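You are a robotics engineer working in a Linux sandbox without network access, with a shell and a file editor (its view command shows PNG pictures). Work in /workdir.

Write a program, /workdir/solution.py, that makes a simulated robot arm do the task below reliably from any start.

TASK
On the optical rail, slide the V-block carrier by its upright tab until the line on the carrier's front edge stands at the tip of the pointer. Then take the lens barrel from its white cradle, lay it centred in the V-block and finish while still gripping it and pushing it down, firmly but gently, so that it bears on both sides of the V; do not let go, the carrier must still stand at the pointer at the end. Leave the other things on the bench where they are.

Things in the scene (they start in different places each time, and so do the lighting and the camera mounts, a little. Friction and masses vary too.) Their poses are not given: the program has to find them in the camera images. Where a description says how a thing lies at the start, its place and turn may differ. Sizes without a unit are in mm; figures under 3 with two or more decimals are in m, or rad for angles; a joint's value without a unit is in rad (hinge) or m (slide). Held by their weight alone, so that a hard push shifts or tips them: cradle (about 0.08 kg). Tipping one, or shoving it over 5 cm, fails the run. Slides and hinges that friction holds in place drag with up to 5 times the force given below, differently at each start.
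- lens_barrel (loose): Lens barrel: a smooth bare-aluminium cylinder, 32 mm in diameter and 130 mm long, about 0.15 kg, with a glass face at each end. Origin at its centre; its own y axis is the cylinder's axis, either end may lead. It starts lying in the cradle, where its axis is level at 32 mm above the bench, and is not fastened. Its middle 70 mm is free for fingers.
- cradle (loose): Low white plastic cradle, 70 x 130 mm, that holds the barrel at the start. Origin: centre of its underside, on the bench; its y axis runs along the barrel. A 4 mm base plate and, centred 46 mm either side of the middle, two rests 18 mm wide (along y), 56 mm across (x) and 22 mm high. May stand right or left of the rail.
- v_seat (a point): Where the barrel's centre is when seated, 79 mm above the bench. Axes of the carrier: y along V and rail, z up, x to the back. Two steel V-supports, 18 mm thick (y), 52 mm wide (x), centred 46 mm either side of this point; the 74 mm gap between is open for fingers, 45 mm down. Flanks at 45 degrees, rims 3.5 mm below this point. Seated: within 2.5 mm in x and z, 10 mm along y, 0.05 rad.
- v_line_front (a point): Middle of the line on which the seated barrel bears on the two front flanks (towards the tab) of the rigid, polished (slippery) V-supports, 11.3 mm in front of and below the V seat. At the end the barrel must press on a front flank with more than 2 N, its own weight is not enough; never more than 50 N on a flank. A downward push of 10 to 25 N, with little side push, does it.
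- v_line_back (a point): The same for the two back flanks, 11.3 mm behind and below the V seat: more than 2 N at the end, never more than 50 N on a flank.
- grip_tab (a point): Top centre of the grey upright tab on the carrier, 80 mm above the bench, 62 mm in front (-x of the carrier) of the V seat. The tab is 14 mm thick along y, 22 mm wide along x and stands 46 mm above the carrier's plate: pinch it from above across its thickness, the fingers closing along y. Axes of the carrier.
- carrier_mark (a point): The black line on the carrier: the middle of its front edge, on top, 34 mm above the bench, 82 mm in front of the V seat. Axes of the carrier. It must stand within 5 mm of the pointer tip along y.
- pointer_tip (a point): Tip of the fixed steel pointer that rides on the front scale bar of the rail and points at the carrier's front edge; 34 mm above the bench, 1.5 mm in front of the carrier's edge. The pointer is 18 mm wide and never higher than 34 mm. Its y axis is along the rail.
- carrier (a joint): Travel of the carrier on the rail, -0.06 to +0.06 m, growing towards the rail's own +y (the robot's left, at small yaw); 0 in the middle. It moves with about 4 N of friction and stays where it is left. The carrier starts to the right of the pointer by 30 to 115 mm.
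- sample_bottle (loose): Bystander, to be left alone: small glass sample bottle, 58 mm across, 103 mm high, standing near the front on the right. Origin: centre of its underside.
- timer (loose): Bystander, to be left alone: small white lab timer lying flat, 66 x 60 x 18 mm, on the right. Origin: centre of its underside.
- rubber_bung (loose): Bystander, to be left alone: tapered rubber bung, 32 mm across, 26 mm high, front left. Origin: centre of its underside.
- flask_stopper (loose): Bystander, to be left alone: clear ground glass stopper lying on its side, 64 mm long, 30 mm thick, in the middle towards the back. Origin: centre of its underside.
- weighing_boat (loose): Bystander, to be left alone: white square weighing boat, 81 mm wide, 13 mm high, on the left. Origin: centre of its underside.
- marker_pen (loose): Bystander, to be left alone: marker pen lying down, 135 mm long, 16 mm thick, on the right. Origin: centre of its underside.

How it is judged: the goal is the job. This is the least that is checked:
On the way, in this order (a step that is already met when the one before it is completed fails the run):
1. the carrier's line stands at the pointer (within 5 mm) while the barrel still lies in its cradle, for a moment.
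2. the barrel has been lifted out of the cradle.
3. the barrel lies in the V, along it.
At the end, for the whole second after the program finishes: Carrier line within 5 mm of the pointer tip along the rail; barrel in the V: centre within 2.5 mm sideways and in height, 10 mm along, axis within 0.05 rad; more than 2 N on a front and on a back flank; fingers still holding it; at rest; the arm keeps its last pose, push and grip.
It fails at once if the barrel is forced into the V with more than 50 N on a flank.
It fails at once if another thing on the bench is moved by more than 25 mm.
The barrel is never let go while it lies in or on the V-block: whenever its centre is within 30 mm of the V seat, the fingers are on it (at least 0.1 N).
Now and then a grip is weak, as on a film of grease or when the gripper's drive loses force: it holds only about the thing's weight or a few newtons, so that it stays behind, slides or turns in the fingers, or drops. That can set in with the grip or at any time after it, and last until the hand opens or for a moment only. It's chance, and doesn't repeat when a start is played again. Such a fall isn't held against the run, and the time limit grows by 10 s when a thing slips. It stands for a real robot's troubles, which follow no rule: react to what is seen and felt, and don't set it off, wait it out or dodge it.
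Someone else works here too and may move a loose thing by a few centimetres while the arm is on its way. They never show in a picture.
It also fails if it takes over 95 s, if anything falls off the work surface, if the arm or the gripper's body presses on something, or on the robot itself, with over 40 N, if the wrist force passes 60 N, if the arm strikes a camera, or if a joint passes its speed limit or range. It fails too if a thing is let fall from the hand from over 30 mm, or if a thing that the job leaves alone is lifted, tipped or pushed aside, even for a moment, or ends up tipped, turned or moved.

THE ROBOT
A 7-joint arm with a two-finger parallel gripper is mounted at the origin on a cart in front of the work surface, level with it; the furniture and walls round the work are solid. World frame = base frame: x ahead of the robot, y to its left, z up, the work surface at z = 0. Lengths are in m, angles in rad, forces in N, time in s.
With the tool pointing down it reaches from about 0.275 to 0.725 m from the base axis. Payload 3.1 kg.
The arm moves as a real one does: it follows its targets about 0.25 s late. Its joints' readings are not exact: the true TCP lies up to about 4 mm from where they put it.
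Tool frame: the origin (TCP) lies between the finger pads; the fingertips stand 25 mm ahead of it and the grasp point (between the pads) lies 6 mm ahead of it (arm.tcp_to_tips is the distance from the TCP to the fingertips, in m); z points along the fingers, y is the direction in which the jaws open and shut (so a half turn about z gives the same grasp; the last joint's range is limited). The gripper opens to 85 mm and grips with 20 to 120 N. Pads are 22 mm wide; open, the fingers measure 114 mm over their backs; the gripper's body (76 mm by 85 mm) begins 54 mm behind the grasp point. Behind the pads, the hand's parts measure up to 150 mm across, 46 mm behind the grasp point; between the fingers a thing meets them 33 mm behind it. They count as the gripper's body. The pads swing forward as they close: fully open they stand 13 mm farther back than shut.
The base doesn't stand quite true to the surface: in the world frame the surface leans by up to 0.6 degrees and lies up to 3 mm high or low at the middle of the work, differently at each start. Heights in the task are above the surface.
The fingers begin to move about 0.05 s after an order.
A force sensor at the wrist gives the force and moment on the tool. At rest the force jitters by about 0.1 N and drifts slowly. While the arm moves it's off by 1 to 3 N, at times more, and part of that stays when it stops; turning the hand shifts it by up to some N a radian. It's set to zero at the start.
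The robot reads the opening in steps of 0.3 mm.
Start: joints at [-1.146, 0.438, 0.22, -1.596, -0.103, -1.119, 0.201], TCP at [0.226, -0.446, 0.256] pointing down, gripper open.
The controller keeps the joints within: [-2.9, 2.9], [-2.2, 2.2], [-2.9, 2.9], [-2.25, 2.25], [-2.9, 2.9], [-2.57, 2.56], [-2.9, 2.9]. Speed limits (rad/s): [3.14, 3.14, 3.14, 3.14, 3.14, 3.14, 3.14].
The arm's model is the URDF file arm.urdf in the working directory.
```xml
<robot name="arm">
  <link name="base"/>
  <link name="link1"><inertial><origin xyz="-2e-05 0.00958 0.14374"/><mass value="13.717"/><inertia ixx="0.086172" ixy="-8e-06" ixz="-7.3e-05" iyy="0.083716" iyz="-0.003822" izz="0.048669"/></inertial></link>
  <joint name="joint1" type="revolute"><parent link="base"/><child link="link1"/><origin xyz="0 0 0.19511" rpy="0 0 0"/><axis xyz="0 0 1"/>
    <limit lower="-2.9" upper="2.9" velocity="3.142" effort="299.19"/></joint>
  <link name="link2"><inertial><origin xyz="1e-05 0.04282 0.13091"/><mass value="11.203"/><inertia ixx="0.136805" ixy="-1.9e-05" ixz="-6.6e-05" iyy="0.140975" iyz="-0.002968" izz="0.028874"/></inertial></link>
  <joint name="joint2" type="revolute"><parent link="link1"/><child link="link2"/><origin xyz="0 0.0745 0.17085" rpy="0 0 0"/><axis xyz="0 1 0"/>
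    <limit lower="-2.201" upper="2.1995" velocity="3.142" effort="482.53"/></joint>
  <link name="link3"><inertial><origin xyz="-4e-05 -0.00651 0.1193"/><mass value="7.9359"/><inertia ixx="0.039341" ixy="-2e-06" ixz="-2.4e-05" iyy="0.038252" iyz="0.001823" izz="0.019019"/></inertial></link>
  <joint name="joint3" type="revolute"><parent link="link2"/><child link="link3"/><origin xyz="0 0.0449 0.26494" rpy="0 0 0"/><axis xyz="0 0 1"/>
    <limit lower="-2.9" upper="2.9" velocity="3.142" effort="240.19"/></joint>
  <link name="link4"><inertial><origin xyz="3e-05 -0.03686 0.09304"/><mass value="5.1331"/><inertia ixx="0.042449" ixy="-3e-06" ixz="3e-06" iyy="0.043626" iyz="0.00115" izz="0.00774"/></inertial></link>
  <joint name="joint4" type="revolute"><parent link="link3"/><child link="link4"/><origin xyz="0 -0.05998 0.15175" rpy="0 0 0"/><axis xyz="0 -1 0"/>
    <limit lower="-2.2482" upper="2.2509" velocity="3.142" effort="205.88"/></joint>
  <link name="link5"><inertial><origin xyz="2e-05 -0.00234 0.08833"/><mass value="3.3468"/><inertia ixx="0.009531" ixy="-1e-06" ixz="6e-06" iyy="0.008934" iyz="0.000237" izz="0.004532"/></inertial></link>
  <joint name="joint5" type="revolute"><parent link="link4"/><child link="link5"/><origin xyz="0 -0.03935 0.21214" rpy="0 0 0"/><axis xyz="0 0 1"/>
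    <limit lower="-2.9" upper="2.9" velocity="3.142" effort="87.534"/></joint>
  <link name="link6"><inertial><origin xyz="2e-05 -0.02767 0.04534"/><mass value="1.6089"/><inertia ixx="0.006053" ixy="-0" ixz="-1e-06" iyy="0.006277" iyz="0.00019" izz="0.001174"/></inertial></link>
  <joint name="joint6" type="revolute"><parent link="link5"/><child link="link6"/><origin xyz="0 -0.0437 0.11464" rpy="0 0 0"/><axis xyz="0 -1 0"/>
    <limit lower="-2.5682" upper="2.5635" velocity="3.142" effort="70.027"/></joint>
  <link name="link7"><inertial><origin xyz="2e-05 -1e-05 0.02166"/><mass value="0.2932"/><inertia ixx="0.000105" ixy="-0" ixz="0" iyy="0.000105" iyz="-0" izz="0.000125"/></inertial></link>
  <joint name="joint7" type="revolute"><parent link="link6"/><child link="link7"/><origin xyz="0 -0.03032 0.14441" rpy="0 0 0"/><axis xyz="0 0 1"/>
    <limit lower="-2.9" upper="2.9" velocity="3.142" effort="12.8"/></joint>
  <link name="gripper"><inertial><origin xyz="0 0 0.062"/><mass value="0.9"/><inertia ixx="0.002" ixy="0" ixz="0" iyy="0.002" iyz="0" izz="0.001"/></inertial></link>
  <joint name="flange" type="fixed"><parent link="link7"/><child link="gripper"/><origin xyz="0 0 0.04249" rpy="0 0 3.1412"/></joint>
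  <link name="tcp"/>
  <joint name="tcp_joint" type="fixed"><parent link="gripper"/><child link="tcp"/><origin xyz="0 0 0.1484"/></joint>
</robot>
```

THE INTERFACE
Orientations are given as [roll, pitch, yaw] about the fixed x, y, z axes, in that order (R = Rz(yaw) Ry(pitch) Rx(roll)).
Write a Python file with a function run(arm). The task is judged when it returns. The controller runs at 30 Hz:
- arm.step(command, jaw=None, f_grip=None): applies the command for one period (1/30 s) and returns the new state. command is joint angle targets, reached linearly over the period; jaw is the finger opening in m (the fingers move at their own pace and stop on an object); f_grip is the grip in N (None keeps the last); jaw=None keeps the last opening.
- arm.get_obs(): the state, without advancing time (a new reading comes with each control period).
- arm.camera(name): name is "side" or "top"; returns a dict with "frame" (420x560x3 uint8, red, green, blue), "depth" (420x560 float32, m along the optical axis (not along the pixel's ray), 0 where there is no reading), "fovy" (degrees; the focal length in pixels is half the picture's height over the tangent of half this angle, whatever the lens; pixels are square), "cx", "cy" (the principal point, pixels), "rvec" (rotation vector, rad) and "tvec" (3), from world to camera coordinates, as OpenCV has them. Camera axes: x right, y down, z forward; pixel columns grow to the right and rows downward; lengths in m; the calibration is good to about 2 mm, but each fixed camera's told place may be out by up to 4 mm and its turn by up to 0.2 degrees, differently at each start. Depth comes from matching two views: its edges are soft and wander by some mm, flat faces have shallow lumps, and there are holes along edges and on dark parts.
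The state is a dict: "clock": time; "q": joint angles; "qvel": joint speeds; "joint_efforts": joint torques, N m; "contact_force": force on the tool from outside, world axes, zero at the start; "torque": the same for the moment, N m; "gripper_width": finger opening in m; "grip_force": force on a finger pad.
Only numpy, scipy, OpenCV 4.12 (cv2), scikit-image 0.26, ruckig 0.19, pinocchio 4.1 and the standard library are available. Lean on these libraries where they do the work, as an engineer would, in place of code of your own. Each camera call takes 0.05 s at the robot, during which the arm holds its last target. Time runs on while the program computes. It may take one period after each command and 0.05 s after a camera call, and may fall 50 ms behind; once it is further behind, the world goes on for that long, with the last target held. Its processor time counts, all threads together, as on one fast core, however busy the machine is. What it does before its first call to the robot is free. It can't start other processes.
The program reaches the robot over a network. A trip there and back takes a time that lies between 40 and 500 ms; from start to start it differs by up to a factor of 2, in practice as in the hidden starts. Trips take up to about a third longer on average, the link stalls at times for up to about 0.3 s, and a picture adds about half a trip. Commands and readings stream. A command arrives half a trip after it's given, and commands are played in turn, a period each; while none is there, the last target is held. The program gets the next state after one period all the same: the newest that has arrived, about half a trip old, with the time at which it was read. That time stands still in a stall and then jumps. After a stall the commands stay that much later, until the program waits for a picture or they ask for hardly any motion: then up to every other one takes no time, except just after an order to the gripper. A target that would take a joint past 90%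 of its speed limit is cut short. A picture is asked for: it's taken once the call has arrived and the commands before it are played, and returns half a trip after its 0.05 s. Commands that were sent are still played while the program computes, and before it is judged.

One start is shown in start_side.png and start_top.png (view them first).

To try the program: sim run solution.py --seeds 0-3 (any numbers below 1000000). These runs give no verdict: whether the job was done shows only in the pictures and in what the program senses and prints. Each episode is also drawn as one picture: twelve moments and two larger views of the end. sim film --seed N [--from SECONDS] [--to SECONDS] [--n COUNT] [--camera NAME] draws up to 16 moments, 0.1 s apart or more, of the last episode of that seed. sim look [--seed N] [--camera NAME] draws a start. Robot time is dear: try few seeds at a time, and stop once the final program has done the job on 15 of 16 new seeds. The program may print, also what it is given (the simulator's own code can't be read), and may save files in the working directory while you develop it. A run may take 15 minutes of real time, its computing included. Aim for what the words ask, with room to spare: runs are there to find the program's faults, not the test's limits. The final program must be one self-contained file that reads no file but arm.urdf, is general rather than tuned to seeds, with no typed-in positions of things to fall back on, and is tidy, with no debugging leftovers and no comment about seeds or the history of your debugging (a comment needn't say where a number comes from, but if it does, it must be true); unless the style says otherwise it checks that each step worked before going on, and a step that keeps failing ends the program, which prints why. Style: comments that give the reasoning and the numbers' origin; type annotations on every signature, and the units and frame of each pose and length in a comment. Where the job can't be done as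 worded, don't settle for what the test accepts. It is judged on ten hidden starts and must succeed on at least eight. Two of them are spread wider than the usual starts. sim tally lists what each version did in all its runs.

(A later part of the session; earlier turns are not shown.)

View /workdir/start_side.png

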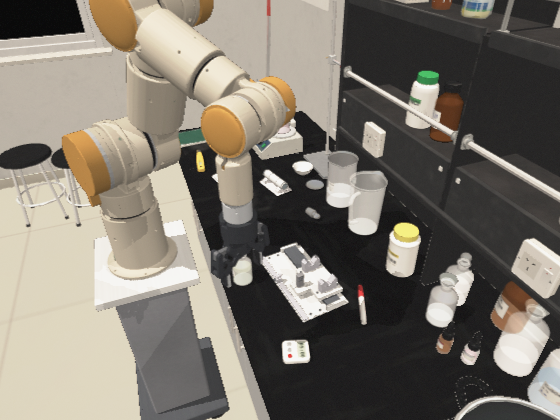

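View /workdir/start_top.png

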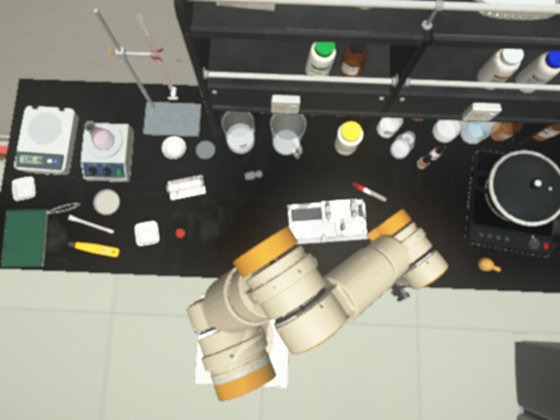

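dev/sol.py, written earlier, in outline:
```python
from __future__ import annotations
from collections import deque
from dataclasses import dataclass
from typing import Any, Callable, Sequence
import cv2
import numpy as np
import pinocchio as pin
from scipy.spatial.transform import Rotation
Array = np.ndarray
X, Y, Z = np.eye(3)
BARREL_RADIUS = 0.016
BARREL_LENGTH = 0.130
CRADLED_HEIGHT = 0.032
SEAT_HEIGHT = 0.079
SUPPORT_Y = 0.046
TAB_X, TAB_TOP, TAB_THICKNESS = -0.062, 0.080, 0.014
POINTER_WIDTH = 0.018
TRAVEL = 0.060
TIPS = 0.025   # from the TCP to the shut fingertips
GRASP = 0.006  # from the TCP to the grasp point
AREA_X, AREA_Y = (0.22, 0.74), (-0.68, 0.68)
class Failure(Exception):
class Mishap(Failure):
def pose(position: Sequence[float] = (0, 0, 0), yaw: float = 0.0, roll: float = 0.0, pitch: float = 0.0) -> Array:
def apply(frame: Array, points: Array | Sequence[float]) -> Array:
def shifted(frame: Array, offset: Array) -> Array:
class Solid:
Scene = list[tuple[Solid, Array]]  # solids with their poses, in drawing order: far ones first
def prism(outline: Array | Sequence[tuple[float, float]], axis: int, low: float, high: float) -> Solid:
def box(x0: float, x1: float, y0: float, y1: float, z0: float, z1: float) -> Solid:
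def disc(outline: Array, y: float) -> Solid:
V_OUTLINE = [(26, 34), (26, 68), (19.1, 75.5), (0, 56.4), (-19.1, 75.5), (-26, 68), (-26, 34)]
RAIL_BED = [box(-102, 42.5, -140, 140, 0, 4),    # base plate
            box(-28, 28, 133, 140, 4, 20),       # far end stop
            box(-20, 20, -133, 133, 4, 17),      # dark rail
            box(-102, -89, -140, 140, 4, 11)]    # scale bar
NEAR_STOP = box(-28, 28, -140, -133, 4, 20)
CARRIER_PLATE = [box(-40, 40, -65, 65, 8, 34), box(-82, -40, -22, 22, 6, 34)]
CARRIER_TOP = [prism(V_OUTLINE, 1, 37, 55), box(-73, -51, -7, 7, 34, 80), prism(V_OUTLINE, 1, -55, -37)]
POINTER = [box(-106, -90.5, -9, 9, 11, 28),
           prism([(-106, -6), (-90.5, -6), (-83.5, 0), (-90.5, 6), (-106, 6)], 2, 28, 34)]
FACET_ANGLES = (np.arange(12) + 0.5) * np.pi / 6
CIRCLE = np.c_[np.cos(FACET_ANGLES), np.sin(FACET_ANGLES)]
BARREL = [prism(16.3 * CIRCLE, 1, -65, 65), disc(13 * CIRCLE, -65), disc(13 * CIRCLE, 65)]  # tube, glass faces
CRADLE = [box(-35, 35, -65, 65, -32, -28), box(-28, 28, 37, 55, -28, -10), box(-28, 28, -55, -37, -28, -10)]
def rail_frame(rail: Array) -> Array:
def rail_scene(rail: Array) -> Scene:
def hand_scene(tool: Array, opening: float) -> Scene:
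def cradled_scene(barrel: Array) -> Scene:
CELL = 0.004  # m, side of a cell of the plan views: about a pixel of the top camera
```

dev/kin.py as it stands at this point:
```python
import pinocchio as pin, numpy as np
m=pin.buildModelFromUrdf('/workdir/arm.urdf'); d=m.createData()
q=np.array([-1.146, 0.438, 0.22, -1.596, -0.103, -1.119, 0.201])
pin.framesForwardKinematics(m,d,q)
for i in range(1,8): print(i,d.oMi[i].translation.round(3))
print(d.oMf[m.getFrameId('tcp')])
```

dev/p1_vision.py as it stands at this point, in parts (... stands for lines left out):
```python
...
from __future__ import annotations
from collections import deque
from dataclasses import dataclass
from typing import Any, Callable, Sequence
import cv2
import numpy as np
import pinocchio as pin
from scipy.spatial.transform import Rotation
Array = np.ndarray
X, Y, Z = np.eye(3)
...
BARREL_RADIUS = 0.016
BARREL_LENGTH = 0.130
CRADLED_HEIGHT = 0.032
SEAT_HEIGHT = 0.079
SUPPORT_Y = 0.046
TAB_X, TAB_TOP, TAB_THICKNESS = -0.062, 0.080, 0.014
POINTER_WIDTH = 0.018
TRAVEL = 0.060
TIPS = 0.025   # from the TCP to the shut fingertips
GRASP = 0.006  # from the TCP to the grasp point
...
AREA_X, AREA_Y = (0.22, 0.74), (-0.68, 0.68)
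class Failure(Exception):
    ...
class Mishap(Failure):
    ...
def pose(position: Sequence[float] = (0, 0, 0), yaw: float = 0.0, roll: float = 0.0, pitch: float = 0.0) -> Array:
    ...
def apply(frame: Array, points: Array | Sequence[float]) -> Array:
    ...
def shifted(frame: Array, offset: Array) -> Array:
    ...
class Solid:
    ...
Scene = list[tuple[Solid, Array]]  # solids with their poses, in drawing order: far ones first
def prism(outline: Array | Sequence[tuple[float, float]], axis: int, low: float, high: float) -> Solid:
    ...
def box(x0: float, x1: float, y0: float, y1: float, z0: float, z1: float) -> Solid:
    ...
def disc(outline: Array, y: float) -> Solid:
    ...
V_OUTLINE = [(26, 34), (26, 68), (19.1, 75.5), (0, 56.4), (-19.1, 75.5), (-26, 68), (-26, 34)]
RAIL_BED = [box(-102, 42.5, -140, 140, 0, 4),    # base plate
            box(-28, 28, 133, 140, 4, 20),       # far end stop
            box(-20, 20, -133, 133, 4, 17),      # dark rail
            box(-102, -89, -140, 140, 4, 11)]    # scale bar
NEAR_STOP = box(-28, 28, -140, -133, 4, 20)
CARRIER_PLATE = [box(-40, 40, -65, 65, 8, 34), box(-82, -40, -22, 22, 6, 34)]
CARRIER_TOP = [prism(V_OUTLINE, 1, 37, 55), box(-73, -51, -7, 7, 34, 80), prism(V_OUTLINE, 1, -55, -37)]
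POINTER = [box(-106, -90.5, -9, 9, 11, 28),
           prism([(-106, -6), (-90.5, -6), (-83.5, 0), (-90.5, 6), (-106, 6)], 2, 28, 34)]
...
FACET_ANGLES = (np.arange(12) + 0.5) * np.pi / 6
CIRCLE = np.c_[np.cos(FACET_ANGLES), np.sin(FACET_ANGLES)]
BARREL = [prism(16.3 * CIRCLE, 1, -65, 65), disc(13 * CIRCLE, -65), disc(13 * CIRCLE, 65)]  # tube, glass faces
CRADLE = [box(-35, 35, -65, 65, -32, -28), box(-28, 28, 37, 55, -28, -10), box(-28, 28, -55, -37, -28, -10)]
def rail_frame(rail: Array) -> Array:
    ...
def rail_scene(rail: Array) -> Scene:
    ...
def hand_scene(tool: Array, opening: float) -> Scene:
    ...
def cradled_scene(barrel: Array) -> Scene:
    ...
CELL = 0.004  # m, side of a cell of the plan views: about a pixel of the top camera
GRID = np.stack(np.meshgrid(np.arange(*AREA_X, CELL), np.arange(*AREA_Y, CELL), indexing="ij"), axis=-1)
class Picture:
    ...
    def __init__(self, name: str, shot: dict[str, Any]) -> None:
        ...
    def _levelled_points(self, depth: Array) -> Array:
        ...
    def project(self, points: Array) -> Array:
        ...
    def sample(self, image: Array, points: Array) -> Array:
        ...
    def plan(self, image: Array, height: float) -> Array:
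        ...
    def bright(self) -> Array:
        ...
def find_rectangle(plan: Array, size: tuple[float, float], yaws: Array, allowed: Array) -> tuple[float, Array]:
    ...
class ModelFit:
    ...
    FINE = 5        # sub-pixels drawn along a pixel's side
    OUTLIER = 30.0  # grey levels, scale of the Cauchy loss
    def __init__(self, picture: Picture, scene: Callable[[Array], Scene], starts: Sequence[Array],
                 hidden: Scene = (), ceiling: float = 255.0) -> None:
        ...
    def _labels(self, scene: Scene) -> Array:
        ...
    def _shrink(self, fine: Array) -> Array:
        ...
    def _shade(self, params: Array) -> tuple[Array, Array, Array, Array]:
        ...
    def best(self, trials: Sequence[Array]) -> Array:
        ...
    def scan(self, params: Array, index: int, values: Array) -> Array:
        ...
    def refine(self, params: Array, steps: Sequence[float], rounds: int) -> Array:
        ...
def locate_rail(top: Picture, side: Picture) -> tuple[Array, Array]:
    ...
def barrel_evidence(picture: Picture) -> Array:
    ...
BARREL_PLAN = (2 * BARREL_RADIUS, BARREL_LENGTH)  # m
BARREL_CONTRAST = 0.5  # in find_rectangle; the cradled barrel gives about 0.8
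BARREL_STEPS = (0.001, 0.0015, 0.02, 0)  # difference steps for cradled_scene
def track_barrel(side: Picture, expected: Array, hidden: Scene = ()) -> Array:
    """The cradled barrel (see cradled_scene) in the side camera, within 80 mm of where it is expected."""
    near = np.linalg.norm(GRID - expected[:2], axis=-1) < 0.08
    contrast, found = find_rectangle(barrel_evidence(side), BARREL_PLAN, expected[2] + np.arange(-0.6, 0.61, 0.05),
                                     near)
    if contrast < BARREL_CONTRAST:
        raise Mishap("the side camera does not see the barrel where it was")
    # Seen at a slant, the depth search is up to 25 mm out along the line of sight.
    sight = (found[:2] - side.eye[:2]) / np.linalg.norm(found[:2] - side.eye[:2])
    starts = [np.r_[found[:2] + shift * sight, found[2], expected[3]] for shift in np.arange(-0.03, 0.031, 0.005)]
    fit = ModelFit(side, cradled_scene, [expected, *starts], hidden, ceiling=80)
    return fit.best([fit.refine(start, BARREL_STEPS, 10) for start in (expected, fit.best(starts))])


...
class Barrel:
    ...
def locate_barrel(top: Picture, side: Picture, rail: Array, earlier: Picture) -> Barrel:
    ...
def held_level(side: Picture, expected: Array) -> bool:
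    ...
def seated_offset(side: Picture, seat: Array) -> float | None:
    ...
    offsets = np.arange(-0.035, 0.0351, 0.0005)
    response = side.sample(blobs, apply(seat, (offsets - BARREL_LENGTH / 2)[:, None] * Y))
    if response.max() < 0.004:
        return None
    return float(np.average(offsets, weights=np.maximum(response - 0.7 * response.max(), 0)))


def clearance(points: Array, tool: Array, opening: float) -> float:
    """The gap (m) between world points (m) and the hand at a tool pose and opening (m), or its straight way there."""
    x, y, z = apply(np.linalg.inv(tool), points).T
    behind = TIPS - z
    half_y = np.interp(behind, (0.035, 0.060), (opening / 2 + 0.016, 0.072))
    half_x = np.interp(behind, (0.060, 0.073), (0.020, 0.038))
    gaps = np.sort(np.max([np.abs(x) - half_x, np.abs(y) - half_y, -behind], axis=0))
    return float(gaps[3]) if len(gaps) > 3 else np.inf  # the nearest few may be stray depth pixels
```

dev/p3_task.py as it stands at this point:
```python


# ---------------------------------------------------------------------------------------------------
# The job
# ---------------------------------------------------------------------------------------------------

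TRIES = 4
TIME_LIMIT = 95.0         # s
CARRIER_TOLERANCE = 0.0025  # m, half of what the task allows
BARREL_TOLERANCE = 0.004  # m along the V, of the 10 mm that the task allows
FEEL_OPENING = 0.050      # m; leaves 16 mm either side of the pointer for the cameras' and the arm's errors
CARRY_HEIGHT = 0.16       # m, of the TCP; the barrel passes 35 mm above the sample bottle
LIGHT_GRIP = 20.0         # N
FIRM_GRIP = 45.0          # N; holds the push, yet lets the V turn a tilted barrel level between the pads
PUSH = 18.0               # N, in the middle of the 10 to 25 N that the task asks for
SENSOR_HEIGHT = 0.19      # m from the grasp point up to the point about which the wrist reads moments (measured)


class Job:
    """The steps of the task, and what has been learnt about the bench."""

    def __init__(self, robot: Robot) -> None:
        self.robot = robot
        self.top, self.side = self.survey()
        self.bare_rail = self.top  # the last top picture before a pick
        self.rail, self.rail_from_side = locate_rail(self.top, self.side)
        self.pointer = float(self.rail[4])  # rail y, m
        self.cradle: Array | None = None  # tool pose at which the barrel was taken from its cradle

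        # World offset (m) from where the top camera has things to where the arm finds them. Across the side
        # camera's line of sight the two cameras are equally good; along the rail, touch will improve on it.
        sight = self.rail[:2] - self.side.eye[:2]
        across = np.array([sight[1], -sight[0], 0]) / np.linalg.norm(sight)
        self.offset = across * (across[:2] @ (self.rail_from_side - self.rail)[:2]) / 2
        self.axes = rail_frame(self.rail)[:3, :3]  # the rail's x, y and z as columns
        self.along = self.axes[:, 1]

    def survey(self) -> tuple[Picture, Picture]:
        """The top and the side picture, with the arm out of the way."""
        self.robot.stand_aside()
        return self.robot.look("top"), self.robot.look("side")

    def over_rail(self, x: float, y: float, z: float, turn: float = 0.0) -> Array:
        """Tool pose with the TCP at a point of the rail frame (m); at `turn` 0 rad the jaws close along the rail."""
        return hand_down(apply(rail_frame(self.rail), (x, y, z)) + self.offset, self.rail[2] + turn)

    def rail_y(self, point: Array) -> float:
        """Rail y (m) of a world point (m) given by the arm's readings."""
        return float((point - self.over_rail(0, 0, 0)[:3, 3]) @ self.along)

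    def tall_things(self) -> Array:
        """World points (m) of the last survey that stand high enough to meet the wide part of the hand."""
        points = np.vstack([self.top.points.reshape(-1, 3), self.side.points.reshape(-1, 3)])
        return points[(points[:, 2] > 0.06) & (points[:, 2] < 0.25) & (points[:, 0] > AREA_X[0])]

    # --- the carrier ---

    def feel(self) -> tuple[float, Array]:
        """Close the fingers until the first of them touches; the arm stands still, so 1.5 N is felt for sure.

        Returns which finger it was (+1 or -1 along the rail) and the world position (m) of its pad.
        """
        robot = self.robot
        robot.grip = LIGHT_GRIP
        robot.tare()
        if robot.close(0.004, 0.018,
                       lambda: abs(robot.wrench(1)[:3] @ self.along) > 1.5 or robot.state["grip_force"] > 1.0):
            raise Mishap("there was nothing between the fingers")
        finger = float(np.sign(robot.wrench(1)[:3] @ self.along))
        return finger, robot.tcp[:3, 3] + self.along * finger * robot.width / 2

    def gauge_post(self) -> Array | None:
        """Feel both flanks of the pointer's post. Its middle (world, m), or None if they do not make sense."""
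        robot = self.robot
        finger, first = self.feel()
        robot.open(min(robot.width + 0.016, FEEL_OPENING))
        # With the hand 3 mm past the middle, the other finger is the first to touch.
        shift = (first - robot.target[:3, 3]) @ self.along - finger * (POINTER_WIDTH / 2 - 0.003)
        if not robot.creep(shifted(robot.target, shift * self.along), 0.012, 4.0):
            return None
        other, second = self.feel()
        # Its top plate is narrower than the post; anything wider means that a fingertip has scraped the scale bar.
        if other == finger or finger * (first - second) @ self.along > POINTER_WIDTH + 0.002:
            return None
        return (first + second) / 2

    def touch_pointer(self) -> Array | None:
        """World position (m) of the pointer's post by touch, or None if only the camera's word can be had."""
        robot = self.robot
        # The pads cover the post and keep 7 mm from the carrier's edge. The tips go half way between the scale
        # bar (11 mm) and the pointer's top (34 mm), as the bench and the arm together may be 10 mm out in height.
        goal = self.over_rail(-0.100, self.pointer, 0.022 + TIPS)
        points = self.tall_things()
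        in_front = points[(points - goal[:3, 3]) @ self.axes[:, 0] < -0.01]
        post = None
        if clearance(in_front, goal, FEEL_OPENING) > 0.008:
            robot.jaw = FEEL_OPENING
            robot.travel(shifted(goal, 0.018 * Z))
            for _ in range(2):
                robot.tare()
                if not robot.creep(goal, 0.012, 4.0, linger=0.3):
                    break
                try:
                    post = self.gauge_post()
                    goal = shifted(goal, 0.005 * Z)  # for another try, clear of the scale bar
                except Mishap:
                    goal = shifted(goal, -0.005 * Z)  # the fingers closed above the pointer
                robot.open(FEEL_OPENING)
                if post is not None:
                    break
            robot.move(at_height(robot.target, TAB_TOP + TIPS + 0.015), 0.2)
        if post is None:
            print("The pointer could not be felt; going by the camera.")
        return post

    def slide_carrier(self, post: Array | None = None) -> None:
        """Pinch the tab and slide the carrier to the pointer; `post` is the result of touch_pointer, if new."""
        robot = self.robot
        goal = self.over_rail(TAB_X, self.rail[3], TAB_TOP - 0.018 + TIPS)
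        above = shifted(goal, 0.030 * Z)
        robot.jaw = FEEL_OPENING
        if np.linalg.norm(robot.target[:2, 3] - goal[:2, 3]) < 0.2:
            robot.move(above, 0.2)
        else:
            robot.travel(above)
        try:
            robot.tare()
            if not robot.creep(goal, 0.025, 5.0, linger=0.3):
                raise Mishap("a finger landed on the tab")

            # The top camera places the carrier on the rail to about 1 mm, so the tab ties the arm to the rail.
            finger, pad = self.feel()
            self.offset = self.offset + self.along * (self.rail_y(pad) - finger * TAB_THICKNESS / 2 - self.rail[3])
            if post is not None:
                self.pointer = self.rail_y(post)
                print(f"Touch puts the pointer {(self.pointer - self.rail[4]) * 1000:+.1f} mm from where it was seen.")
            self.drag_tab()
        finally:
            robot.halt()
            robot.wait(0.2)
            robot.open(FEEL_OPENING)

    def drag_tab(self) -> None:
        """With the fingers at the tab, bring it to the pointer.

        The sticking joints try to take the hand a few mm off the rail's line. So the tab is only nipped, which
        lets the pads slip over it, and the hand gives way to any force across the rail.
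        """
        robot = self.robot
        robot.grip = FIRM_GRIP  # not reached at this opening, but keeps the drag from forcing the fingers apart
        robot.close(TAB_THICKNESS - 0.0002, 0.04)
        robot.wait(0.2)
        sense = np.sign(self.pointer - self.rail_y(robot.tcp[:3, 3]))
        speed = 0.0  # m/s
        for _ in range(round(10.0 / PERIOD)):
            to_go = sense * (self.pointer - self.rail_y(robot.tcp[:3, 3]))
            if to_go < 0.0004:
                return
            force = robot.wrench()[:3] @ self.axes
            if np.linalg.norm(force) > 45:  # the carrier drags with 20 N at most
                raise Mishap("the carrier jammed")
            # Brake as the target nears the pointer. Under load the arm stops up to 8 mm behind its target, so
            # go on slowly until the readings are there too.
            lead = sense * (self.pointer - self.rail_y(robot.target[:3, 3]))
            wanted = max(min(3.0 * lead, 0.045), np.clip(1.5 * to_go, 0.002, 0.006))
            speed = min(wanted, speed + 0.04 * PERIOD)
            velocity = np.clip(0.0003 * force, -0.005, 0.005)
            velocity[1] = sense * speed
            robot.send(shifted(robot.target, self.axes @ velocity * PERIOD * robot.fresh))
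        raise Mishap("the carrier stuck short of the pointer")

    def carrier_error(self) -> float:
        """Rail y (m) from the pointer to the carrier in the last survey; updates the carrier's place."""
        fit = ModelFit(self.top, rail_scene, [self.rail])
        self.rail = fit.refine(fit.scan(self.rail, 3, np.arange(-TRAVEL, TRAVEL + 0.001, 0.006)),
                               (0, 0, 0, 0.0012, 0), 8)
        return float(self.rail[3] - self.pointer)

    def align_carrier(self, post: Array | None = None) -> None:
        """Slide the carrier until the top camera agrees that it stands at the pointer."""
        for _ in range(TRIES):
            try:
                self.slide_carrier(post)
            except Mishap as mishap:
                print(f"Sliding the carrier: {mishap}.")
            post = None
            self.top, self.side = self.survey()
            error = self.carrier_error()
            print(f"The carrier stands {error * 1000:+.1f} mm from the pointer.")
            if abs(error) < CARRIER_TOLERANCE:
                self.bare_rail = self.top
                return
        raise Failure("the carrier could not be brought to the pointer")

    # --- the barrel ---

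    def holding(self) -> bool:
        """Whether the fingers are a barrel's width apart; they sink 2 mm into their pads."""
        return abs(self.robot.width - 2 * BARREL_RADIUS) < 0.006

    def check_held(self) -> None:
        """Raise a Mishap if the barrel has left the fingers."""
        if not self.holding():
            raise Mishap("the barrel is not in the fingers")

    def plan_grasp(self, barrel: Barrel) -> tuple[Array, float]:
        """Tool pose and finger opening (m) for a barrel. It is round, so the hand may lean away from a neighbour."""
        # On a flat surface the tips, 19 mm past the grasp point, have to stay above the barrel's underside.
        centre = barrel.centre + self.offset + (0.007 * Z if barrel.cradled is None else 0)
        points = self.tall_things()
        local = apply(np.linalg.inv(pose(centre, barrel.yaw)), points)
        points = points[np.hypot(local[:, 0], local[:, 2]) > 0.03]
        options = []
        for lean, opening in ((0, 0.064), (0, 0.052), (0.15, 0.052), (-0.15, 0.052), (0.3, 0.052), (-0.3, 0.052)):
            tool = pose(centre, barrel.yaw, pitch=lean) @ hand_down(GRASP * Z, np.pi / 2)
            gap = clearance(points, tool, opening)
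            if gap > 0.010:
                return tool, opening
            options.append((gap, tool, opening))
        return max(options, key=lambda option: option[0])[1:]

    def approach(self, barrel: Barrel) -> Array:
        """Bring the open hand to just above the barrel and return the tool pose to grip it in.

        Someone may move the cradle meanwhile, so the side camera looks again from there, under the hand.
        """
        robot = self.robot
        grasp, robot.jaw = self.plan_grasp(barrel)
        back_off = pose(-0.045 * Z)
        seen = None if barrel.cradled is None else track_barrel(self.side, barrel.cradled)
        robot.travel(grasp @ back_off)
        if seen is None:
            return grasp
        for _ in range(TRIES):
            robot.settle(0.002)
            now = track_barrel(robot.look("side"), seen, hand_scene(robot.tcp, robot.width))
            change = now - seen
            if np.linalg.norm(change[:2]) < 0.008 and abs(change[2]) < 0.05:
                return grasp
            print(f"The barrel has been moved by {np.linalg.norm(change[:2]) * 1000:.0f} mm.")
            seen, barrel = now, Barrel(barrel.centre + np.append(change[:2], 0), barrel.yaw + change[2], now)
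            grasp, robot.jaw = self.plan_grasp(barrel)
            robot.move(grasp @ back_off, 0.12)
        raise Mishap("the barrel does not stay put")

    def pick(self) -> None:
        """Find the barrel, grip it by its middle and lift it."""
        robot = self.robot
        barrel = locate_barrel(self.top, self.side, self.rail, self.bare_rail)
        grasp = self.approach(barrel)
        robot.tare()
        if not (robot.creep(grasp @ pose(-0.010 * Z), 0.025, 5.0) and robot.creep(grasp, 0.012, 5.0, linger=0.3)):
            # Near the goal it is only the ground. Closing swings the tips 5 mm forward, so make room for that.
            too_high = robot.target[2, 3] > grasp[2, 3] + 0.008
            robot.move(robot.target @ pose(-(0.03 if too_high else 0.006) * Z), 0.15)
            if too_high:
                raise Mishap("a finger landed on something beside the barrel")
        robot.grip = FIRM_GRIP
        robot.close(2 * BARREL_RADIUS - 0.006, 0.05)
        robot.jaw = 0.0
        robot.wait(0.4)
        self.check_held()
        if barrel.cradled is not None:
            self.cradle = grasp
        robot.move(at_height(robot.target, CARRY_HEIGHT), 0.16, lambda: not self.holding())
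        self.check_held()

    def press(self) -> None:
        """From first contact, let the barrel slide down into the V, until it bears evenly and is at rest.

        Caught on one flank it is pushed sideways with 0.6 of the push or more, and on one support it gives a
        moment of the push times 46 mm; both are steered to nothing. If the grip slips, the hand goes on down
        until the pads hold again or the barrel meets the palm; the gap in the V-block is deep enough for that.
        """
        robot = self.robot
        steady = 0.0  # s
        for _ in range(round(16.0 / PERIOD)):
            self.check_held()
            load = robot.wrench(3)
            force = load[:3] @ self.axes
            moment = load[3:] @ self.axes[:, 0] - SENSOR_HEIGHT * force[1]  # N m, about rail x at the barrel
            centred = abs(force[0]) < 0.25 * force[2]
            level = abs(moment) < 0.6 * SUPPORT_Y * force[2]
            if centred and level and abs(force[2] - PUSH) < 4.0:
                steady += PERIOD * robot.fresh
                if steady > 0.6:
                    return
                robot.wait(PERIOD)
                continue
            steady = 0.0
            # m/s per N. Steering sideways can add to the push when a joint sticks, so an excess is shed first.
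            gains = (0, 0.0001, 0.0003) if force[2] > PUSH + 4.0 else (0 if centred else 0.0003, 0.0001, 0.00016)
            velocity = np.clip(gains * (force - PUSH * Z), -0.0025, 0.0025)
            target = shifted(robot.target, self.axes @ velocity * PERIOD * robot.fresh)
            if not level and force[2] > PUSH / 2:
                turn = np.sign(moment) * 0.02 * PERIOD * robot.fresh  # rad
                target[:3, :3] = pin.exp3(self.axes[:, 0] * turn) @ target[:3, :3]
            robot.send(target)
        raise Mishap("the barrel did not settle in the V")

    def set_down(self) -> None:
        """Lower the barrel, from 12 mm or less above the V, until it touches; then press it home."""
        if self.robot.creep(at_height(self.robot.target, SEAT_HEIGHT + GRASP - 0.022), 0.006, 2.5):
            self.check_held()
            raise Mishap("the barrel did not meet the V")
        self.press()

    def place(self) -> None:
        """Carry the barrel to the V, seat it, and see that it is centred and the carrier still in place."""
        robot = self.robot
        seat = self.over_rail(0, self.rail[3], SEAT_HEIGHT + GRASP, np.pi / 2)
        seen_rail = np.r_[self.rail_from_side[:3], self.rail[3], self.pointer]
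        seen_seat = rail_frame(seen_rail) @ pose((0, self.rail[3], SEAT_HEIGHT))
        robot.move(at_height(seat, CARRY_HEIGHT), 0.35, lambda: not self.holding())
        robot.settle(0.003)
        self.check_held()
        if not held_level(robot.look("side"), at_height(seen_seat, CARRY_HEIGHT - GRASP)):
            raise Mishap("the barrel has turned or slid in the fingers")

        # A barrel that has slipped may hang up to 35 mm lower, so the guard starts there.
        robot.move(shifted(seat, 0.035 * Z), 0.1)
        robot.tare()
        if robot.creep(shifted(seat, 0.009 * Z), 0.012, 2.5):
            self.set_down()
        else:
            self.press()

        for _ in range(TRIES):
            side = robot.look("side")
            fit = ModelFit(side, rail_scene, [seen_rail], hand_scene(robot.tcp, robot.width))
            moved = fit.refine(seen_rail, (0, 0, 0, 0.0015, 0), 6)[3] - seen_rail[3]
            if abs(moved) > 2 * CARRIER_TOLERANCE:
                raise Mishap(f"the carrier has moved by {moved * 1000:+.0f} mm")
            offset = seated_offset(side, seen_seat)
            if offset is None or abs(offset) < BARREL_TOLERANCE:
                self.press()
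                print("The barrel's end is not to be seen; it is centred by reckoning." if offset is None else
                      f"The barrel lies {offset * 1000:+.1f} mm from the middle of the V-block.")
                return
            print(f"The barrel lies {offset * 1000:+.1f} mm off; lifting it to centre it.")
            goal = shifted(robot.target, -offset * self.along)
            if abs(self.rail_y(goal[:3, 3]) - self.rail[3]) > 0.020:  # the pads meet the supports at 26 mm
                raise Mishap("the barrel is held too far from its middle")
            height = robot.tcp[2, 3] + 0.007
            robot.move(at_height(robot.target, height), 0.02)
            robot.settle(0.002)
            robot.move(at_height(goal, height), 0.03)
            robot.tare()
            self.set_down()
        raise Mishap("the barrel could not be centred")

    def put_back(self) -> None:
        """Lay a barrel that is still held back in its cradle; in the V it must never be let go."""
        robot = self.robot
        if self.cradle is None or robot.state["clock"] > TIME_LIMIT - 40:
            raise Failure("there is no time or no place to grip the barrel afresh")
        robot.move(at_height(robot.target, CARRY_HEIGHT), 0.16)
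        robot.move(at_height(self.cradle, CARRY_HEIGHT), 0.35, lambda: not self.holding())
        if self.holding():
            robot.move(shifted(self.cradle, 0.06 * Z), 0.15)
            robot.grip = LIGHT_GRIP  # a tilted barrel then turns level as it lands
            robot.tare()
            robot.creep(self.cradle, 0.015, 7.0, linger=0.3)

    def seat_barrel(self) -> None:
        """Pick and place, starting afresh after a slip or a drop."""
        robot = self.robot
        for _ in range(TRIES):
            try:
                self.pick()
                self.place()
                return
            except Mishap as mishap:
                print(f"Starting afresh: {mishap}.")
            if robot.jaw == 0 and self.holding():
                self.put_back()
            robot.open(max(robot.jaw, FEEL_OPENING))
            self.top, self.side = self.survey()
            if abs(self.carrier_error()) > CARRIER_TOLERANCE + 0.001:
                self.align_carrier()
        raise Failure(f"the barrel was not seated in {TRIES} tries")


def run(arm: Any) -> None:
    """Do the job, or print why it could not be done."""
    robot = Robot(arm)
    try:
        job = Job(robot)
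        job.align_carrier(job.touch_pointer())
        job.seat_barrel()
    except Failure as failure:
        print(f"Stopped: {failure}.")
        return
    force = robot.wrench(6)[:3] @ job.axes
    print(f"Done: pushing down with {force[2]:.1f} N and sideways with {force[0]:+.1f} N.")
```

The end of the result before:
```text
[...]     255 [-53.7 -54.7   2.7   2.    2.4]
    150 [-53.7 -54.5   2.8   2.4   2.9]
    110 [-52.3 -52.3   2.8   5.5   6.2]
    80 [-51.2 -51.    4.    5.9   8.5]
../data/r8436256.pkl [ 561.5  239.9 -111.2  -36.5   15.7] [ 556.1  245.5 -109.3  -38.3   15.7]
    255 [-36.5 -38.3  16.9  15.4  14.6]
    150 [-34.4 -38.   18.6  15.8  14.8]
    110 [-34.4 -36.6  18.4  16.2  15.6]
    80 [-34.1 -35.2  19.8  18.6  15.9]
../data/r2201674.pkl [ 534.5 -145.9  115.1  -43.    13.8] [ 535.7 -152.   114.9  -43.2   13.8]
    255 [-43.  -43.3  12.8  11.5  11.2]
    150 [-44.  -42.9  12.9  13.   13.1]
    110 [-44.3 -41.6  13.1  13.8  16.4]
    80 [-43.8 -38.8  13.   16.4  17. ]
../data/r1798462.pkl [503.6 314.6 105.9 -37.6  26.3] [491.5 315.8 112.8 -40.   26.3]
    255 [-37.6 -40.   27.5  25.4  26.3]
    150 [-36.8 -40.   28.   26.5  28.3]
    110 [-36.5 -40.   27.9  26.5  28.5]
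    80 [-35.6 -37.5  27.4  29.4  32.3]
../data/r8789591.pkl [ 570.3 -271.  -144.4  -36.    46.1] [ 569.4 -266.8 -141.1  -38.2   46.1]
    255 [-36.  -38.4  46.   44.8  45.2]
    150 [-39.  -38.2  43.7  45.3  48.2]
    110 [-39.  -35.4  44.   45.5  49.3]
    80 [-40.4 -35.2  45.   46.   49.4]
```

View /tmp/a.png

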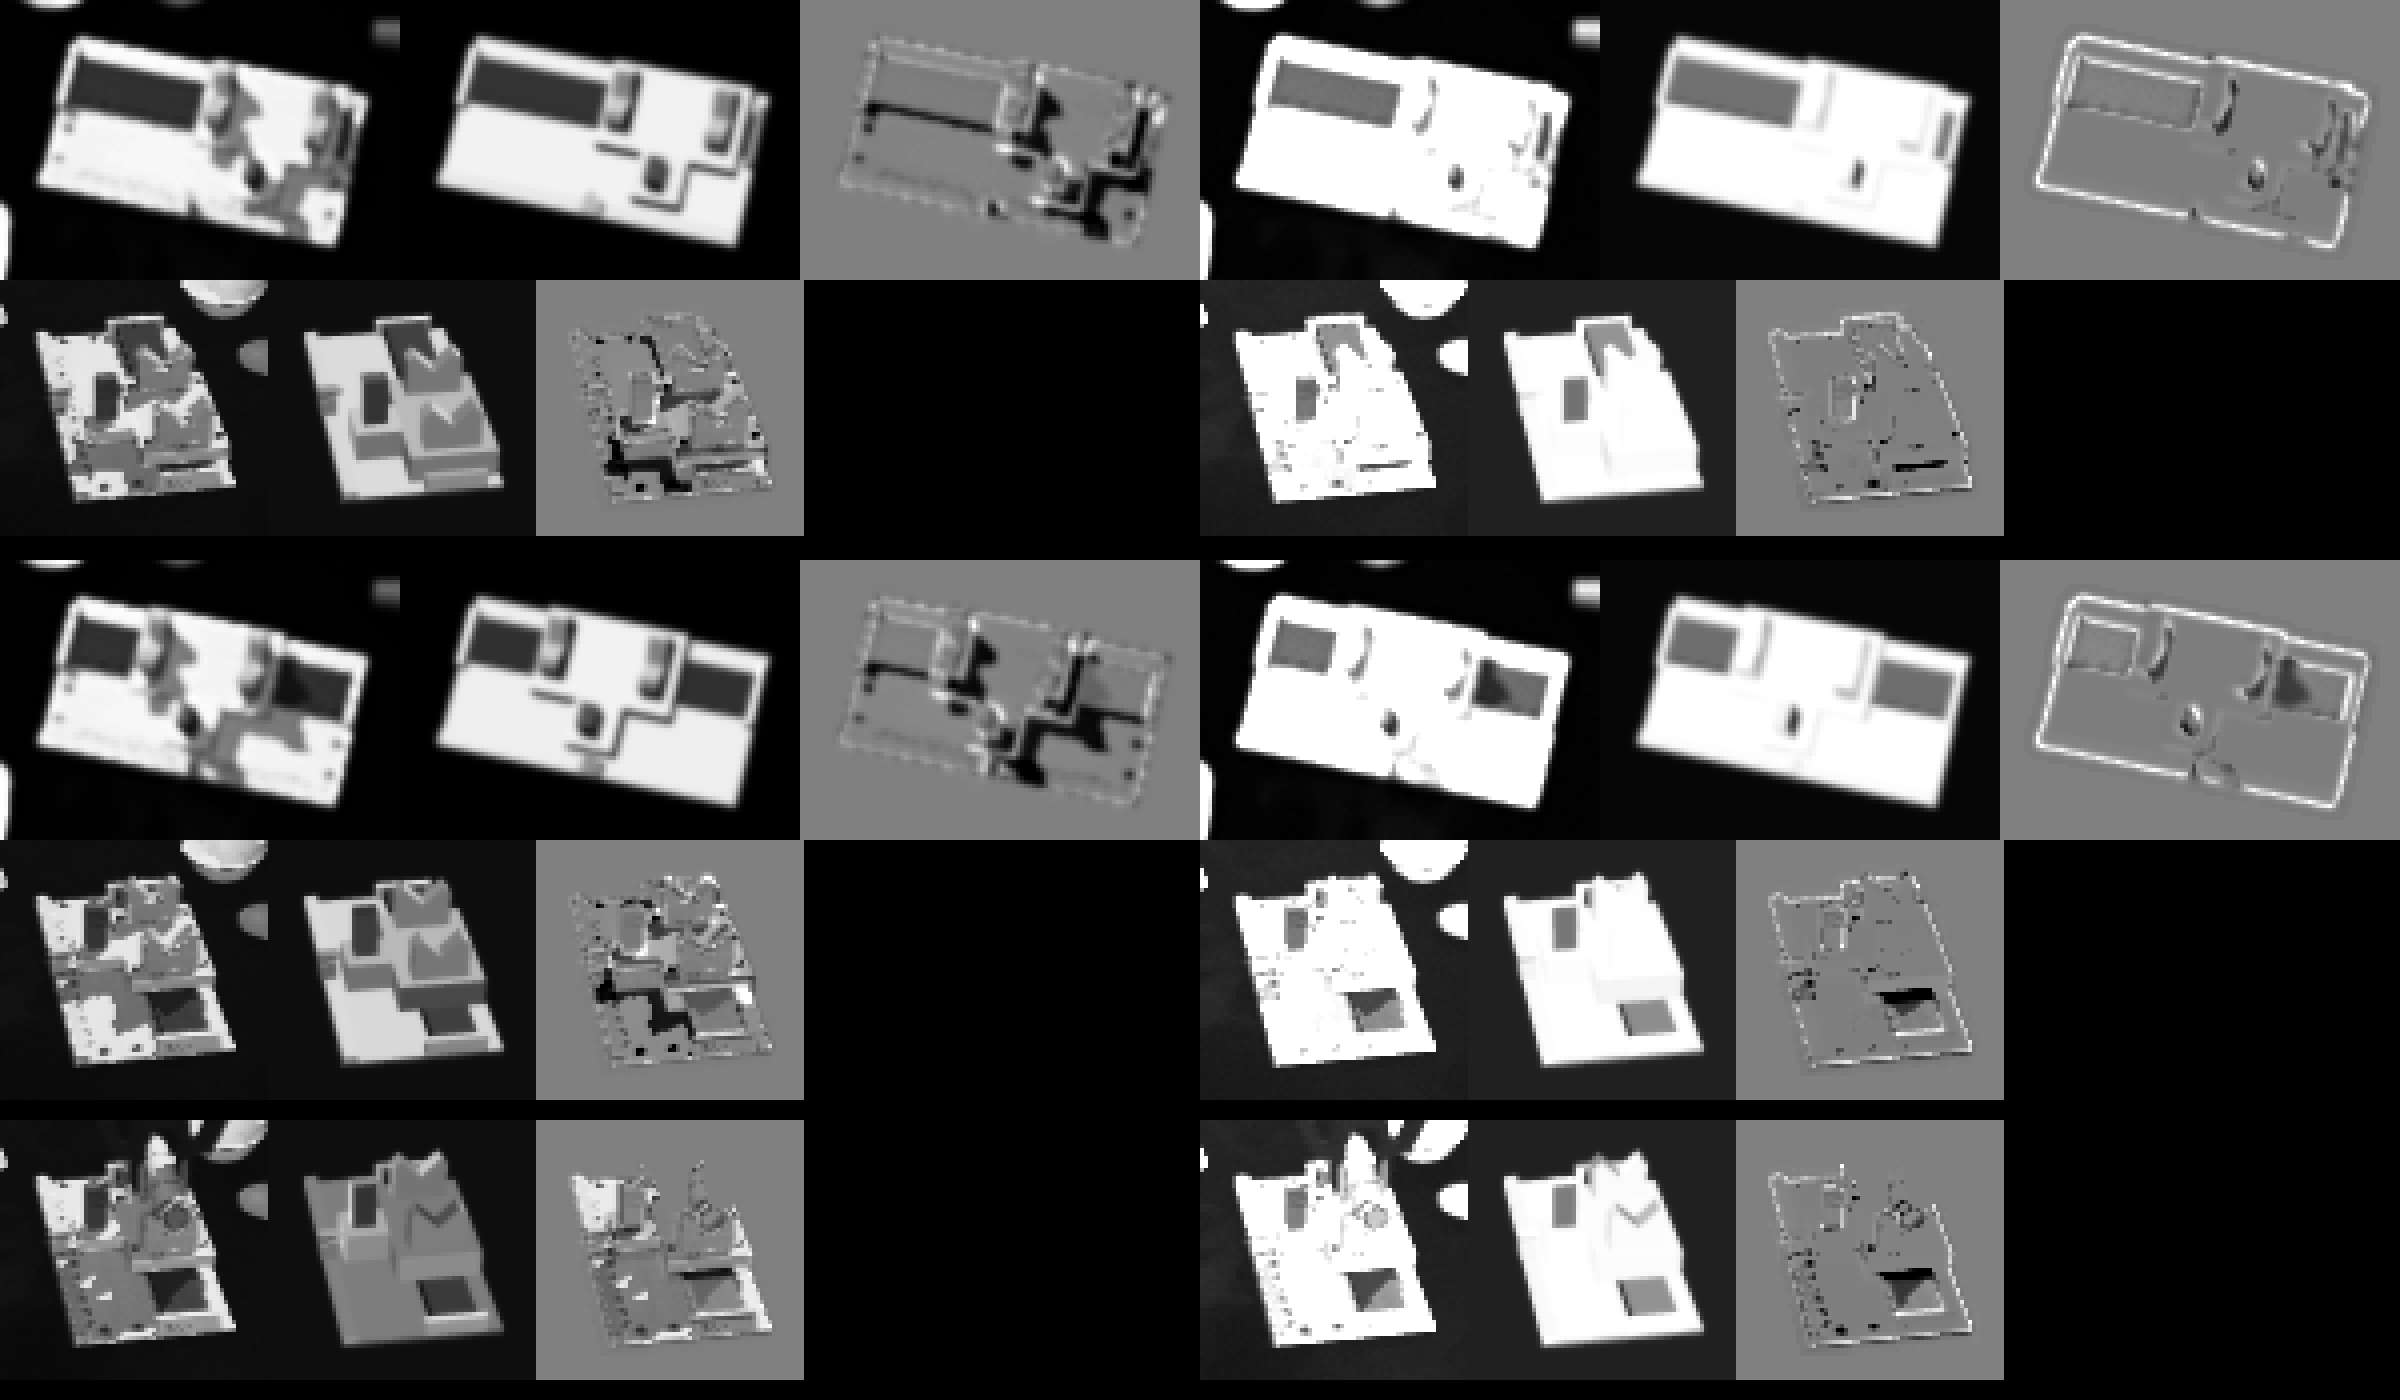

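```bash
cd /workdir/dev; cat > t6.py <<'E'
import pickle,sys
from sol import *
np.set_printoptions(precision=1,suppress=True,linewidth=160)
m=pin.buildModelFromUrdf('/workdir/arm.urdf');d=m.createData()
def fk(q): pin.framesForwardKinematics(m,d,q);return d.oMf[m.getFrameId('tcp')].homogeneous.copy()
for f in sys.argv[1:]:
    log,pics=pickle.load(open(f,'rb'));P=[(Picture(n,c),fk(log[i-1][3]['q']),n) for n,i,c in pics]
    a,b=locate_rail(P[0][0],P[1][0]);k=max(i for i,p in enumerate(P) if p[2]=='top' and p[1][0,3]<.2);last=max(i for i,p in enumerate(P) if p[2]=='side')
    x=a.copy();x[3]=a[4];s=ModelFit(P[k][0],rail_scene,[x]).refine(x,(0,0,0,.0012,0),10)[3];seat=rail_frame(b)@pose((0,s,SEAT_HEIGHT));out=[]
    for c in (255,110,80):
        o=[]
        for pic in (P[k+1][0],P[last][0]):
            sc=lambda p:[(CARRIER_TOP[1],seat@pose((0,p[0],-SEAT_HEIGHT)))];F=ModelFit(pic,sc,[np.zeros(1)],hand_scene(P[last][1],.031),c)
            o.append(F.refine(F.scan(np.zeros(1),0,np.arange(-.015,.016,.003)),(.0015,),6)[0]*1000)
        out.append(np.array(o))
    # image-to-image: patch on the tab's near face and the plate in front of it
    r=[]
    for c in (110,80):
        g=np.stack(np.meshgrid(np.linspace(-.080,-.046,18),[-.007],np.linspace(.020,.090,36)),-1).reshape(-1,3)-[0,0,SEAT_HEIGHT]
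        ref=P[k+1][0].sample(np.minimum(P[k+1][0].grey,c),apply(seat,g));sh=np.arange(-.015,.0151,.0005)
        cc=[np.corrcoef(ref,P[last][0].sample(np.minimum(P[last][0].grey,c),apply(seat,g+t*Y)))[0,1] for t in sh];r+=[sh[np.argmax(cc)]*1000,max(cc)*10]
    print(*out,np.array(r))
E
OMP_NUM_THREADS=1 python t6.py ../data/r{6553382,7560168,6959884,1705722,6164408,1682379,8436256,2201674,1798462,8789591}.pkl
```

```text
[8.9 8.9] [6.6 7.6] [7.1 8.4] [0.5 9.9 0.5 9.9]
[0.  0.1] [0.1 0.1] [3.  3.2] [ 0. 10.  0. 10.]
[3.6 3.6] [7.8 3. ] [6.  2.9] [-1.   7.7 -0.5  7.4]
[1.  4.5] [3.4 2.9] [5.7 6. ] [-0.5  8.8 -1.   9.1]
[14.9 15.1] [ 8.9 10.5] [11.6  5.1] [-0.5  9.3 -1.   9.6]
[2.5 1.6] [4.7 4.8] [5.4 5.8] [0.5 9.1 0.5 9.6]
[15.  11.2] [5.3 7.8] [7.2 7.3] [-2.5  7.7 -2.5  8.1]
[-0.  11.5] [5.7 3. ] [7.6 6.6] [0.  8.6 0.  8.8]
[3.7 3. ] [4.4 3. ] [6.1 3.4] [-0.5  9.4 -0.5  9.6]
[2.2 2.3] [4.2 4. ] [5.3 5. ] [-0.5  9.6  0.   9.6]
```

```bash
cd /workdir/dev; python - <<'E'
s=open('p1_vision.py').read()
s=s.replace("hidden, ceiling=80)","hidden, ceiling=55)")
s=s.replace('''def clearance(''','''def carrier_shift(before: Picture, after: Picture, seat: Array) -> float:
    """How far (m) along the rail the carrier has moved between two side pictures; `seat` is its V seat's pose.

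    Matches the patch round the dark tab, with light greys cut off so that the hand's shadow does not count.
    """
    patch = np.stack(np.meshgrid(np.linspace(-0.018, 0.018, 18) + TAB_X, -TAB_THICKNESS / 2,
                                 np.linspace(0.020, 0.090, 36) - SEAT_HEIGHT), axis=-1).reshape(-1, 3)
    reference = before.sample(np.minimum(before.grey, 110), apply(seat, patch))
    shifts = np.arange(-0.020, 0.0201, 0.0005)
    trials = after.sample(np.minimum(after.grey, 110), apply(seat, patch + shifts[:, None, None] * Y))
    return float(shifts[np.argmax(np.corrcoef(reference, trials)[0, 1:])])


def clearance(''')
open('p1_vision.py','w').write(s)
s=open('p3_task.py').read()
s=s.replace('''        self.pointer = float(self.rail[4])  # rail y, m
''','''        self.post: Array | None = None  # middle of the pointer's post by touch; world by the arm's readings, m
''')
s=s.replace('''    def tall_things(''','''    @property
    def pointer(self) -> float:
        """Rail y (m) of the pointer: by touch if it has been felt, else by the side camera."""
        return float(self.rail[4]) if self.post is None else self.rail_y(self.post)

    def tall_things(''')
s=s.replace('''    def touch_pointer(self) -> Array | None:
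        """World position (m) of the pointer's post by touch, or None if only the camera's word can be had."""''','''    def touch_pointer(self) -> None:
        """Find the pointer's post by touch, if there is room for the hand."""''')
s=s.replace('''        post = None
        if clearance(in_front''','''        if clearance(in_front''').replace("                    post = self.gauge_post()","                    self.post = self.gauge_post()").replace("                if post is not None:\n                    break","                if self.post is not None:\n                    break")
s=s.replace('''        if post is None:
            print("The pointer could not be felt; going by the camera.")
        return post
''','''        if self.post is None:
            print("The pointer could not be felt; going by the camera.")
''')
s=s.replace('''    def slide_carrier(self, post: Array | None = None) -> None:
        """Pinch the tab and slide the carrier to the pointer; `post` is the result of touch_pointer, if new."""''','''    def slide_carrier(self) -> None:
        """Pinch the tab, slide the carrier to the pointer and let go."""''')
a=s.index("            # The top camera places the carrier");b=s.index("            self.drag_tab()")
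s=s[:a]+'''            # The top camera places the carrier on the rail to about 2 mm, so the tab ties the arm to the rail.
            finger, pad = self.feel()
            tab = self.rail_y(pad) - finger * TAB_THICKNESS / 2
            centred = shifted(robot.target, (tab - self.rail_y(robot.target[:3, 3])) * self.along)
            self.offset = self.offset + (tab - self.rail[3]) * self.along

            # Closing off centre could jam the carrier against its end stop.
            robot.open(robot.width + 0.004)
            robot.move(centred, 0.03)
            robot.tare()
'''+s[b:]
s=s.replace("def align_carrier(self, post: Array | None = None)","def align_carrier(self)").replace("self.slide_carrier(post)","self.slide_carrier()").replace("            post = None\n","")
s=s.replace('''            print(f"The carrier stands {error * 1000:+.1f} mm from the pointer.")''','''            print(f"The carrier stands {error * 1000:+.1f} mm from the pointer "
                  f"({(self.rail[3] - self.rail[4]) * 1000:+.1f} mm by the cameras alone).")''')
s=s.replace("        job.align_carrier(job.touch_pointer())","        job.touch_pointer()\n        job.align_carrier()")
s=s.replace('''        seen_rail = np.r_[self.rail_from_side[:3], self.rail[3], self.pointer]
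        seen_seat = rail_frame(seen_rail) @''','''        seen_seat = rail_frame(self.rail_from_side) @''')
s=s.replace('''            fit = ModelFit(side, rail_scene, [seen_rail], hand_scene(robot.tcp, robot.width))
            moved = fit.refine(seen_rail, (0, 0, 0, 0.0015, 0), 6)[3] - seen_rail[3]
            if abs(moved) > 2 * CARRIER_TOLERANCE:''','''            moved = carrier_shift(self.side, side, seen_seat)
            if abs(moved) > CARRIER_TOLERANCE + 0.001:''')
s=s.replace("CARRIER_TOLERANCE = 0.0025  # m, half of what the task allows","CARRIER_TOLERANCE = 0.003  # m, of the 5 mm that the task allows")
open('p3_task.py','w').write(s)
E
cat p1_vision.py p2_robot.py p3_task.py > sol.py
cat > fault.py <<'E'


_step0=_Rec.step
_m=pin.buildModelFromUrdf('arm.urdf');_d=_m.createData()
def _fstep(s,q,jaw=None,f_grip=None):
    pin.framesForwardKinematics(_m,_d,q);p=_d.oMf[_m.getFrameId('tcp')].translation.copy()
    st=s.__dict__.setdefault('st',dict(ph=0,n=0))
    if st['ph']==0 and jaw==0: st.update(ph=1,p0=p)
    if st['ph']==1:
        far=np.linalg.norm(p[:2]-st['p0'][:2])
        if (MODE=='behind') or (MODE=='bench' and far>.17) or (MODE=='rail' and far>RAILD) or (MODE=='weakV' and far>.15 and p[2]<.1): st['ph']=2;print('FAULT',len(s.log),p.round(3))
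    if st['ph']==2:
        if jaw>0: st['ph']=3
        elif MODE=='weakV': jaw=.0318
        else:
            st['n']+=1
            if st['n']<(45 if MODE=='behind' else 10): jaw=.036
    return _step0(s,q,jaw,f_grip)
_Rec.step=_fstep
E
for m in behind bench rail weakV; do (cat sol.py rec.py; echo "MODE='$m';RAILD=.40"; cat fault.py) > f_$m.py; done; cd ..; sim run dev/f_weakV.py --seeds 11 & sim run dev/f_bench.py --seeds 0 & wait; sim run dev/f_rail.py --seeds 6;
```

```text
seed 0: ran (64.87 s, 1.23 s of it while the program computed)
  peaks (forces smoothed over 0.04 s; joint_speed as a share of its limit): {'wrist_N': 18.35, 'joint_speed': 0.49}
  printed:
    The carrier stands -0.1 mm from the pointer (+0.3 mm by the cameras alone).
    FAULT 1118 [0.476 0.112 0.16 ]
    Starting afresh: the barrel is not in the fingers.
    The barrel lies -1.0 mm from the middle of the V-block.
    Done: pushing down with 19.5 N and sideways with -2.4 N.
    data/r2459551.pkl
seed 11: ran (63.59 s, 0.97 s of it while the program computed)
  peaks (forces smoothed over 0.04 s; joint_speed as a share of its limit): {'wrist_N': 25.43, 'joint_speed': 0.69}
  printed:
    The carrier stands -0.2 mm from the pointer (+4.5 mm by the cameras alone).
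    FAULT 1259 [0.549 0.15  0.1  ]
    Starting afresh: the barrel did not settle in the V.
    Stopped: there is no time or no place to grip the barrel afresh.
    data/r9884690.pkl
seed 0 drawn, picture: /workdir/pics/film_24_0.png
1 run
seed 11 drawn, picture: /workdir/pics/film_23_11.png
1 run
seed 6: ran (63.25 s, 1.2 s of it while the program computed)
  peaks (forces smoothed over 0.04 s; joint_speed as a share of its limit): {'wrist_N': 21.2, 'joint_speed': 0.63}
  printed:
    The carrier stands -0.3 mm from the pointer (+0.3 mm by the cameras alone).
    FAULT 1155 [ 0.528 -0.146  0.16 ]
    Starting afresh: the barrel is not in the fingers.
    The barrel lies -1.6 mm from the middle of the V-block.
    Done: pushing down with 21.7 N and sideways with -3.7 N.
    data/r9074327.pkl
seed 6 drawn, picture: /workdir/pics/film_25_6.png
1 run
```

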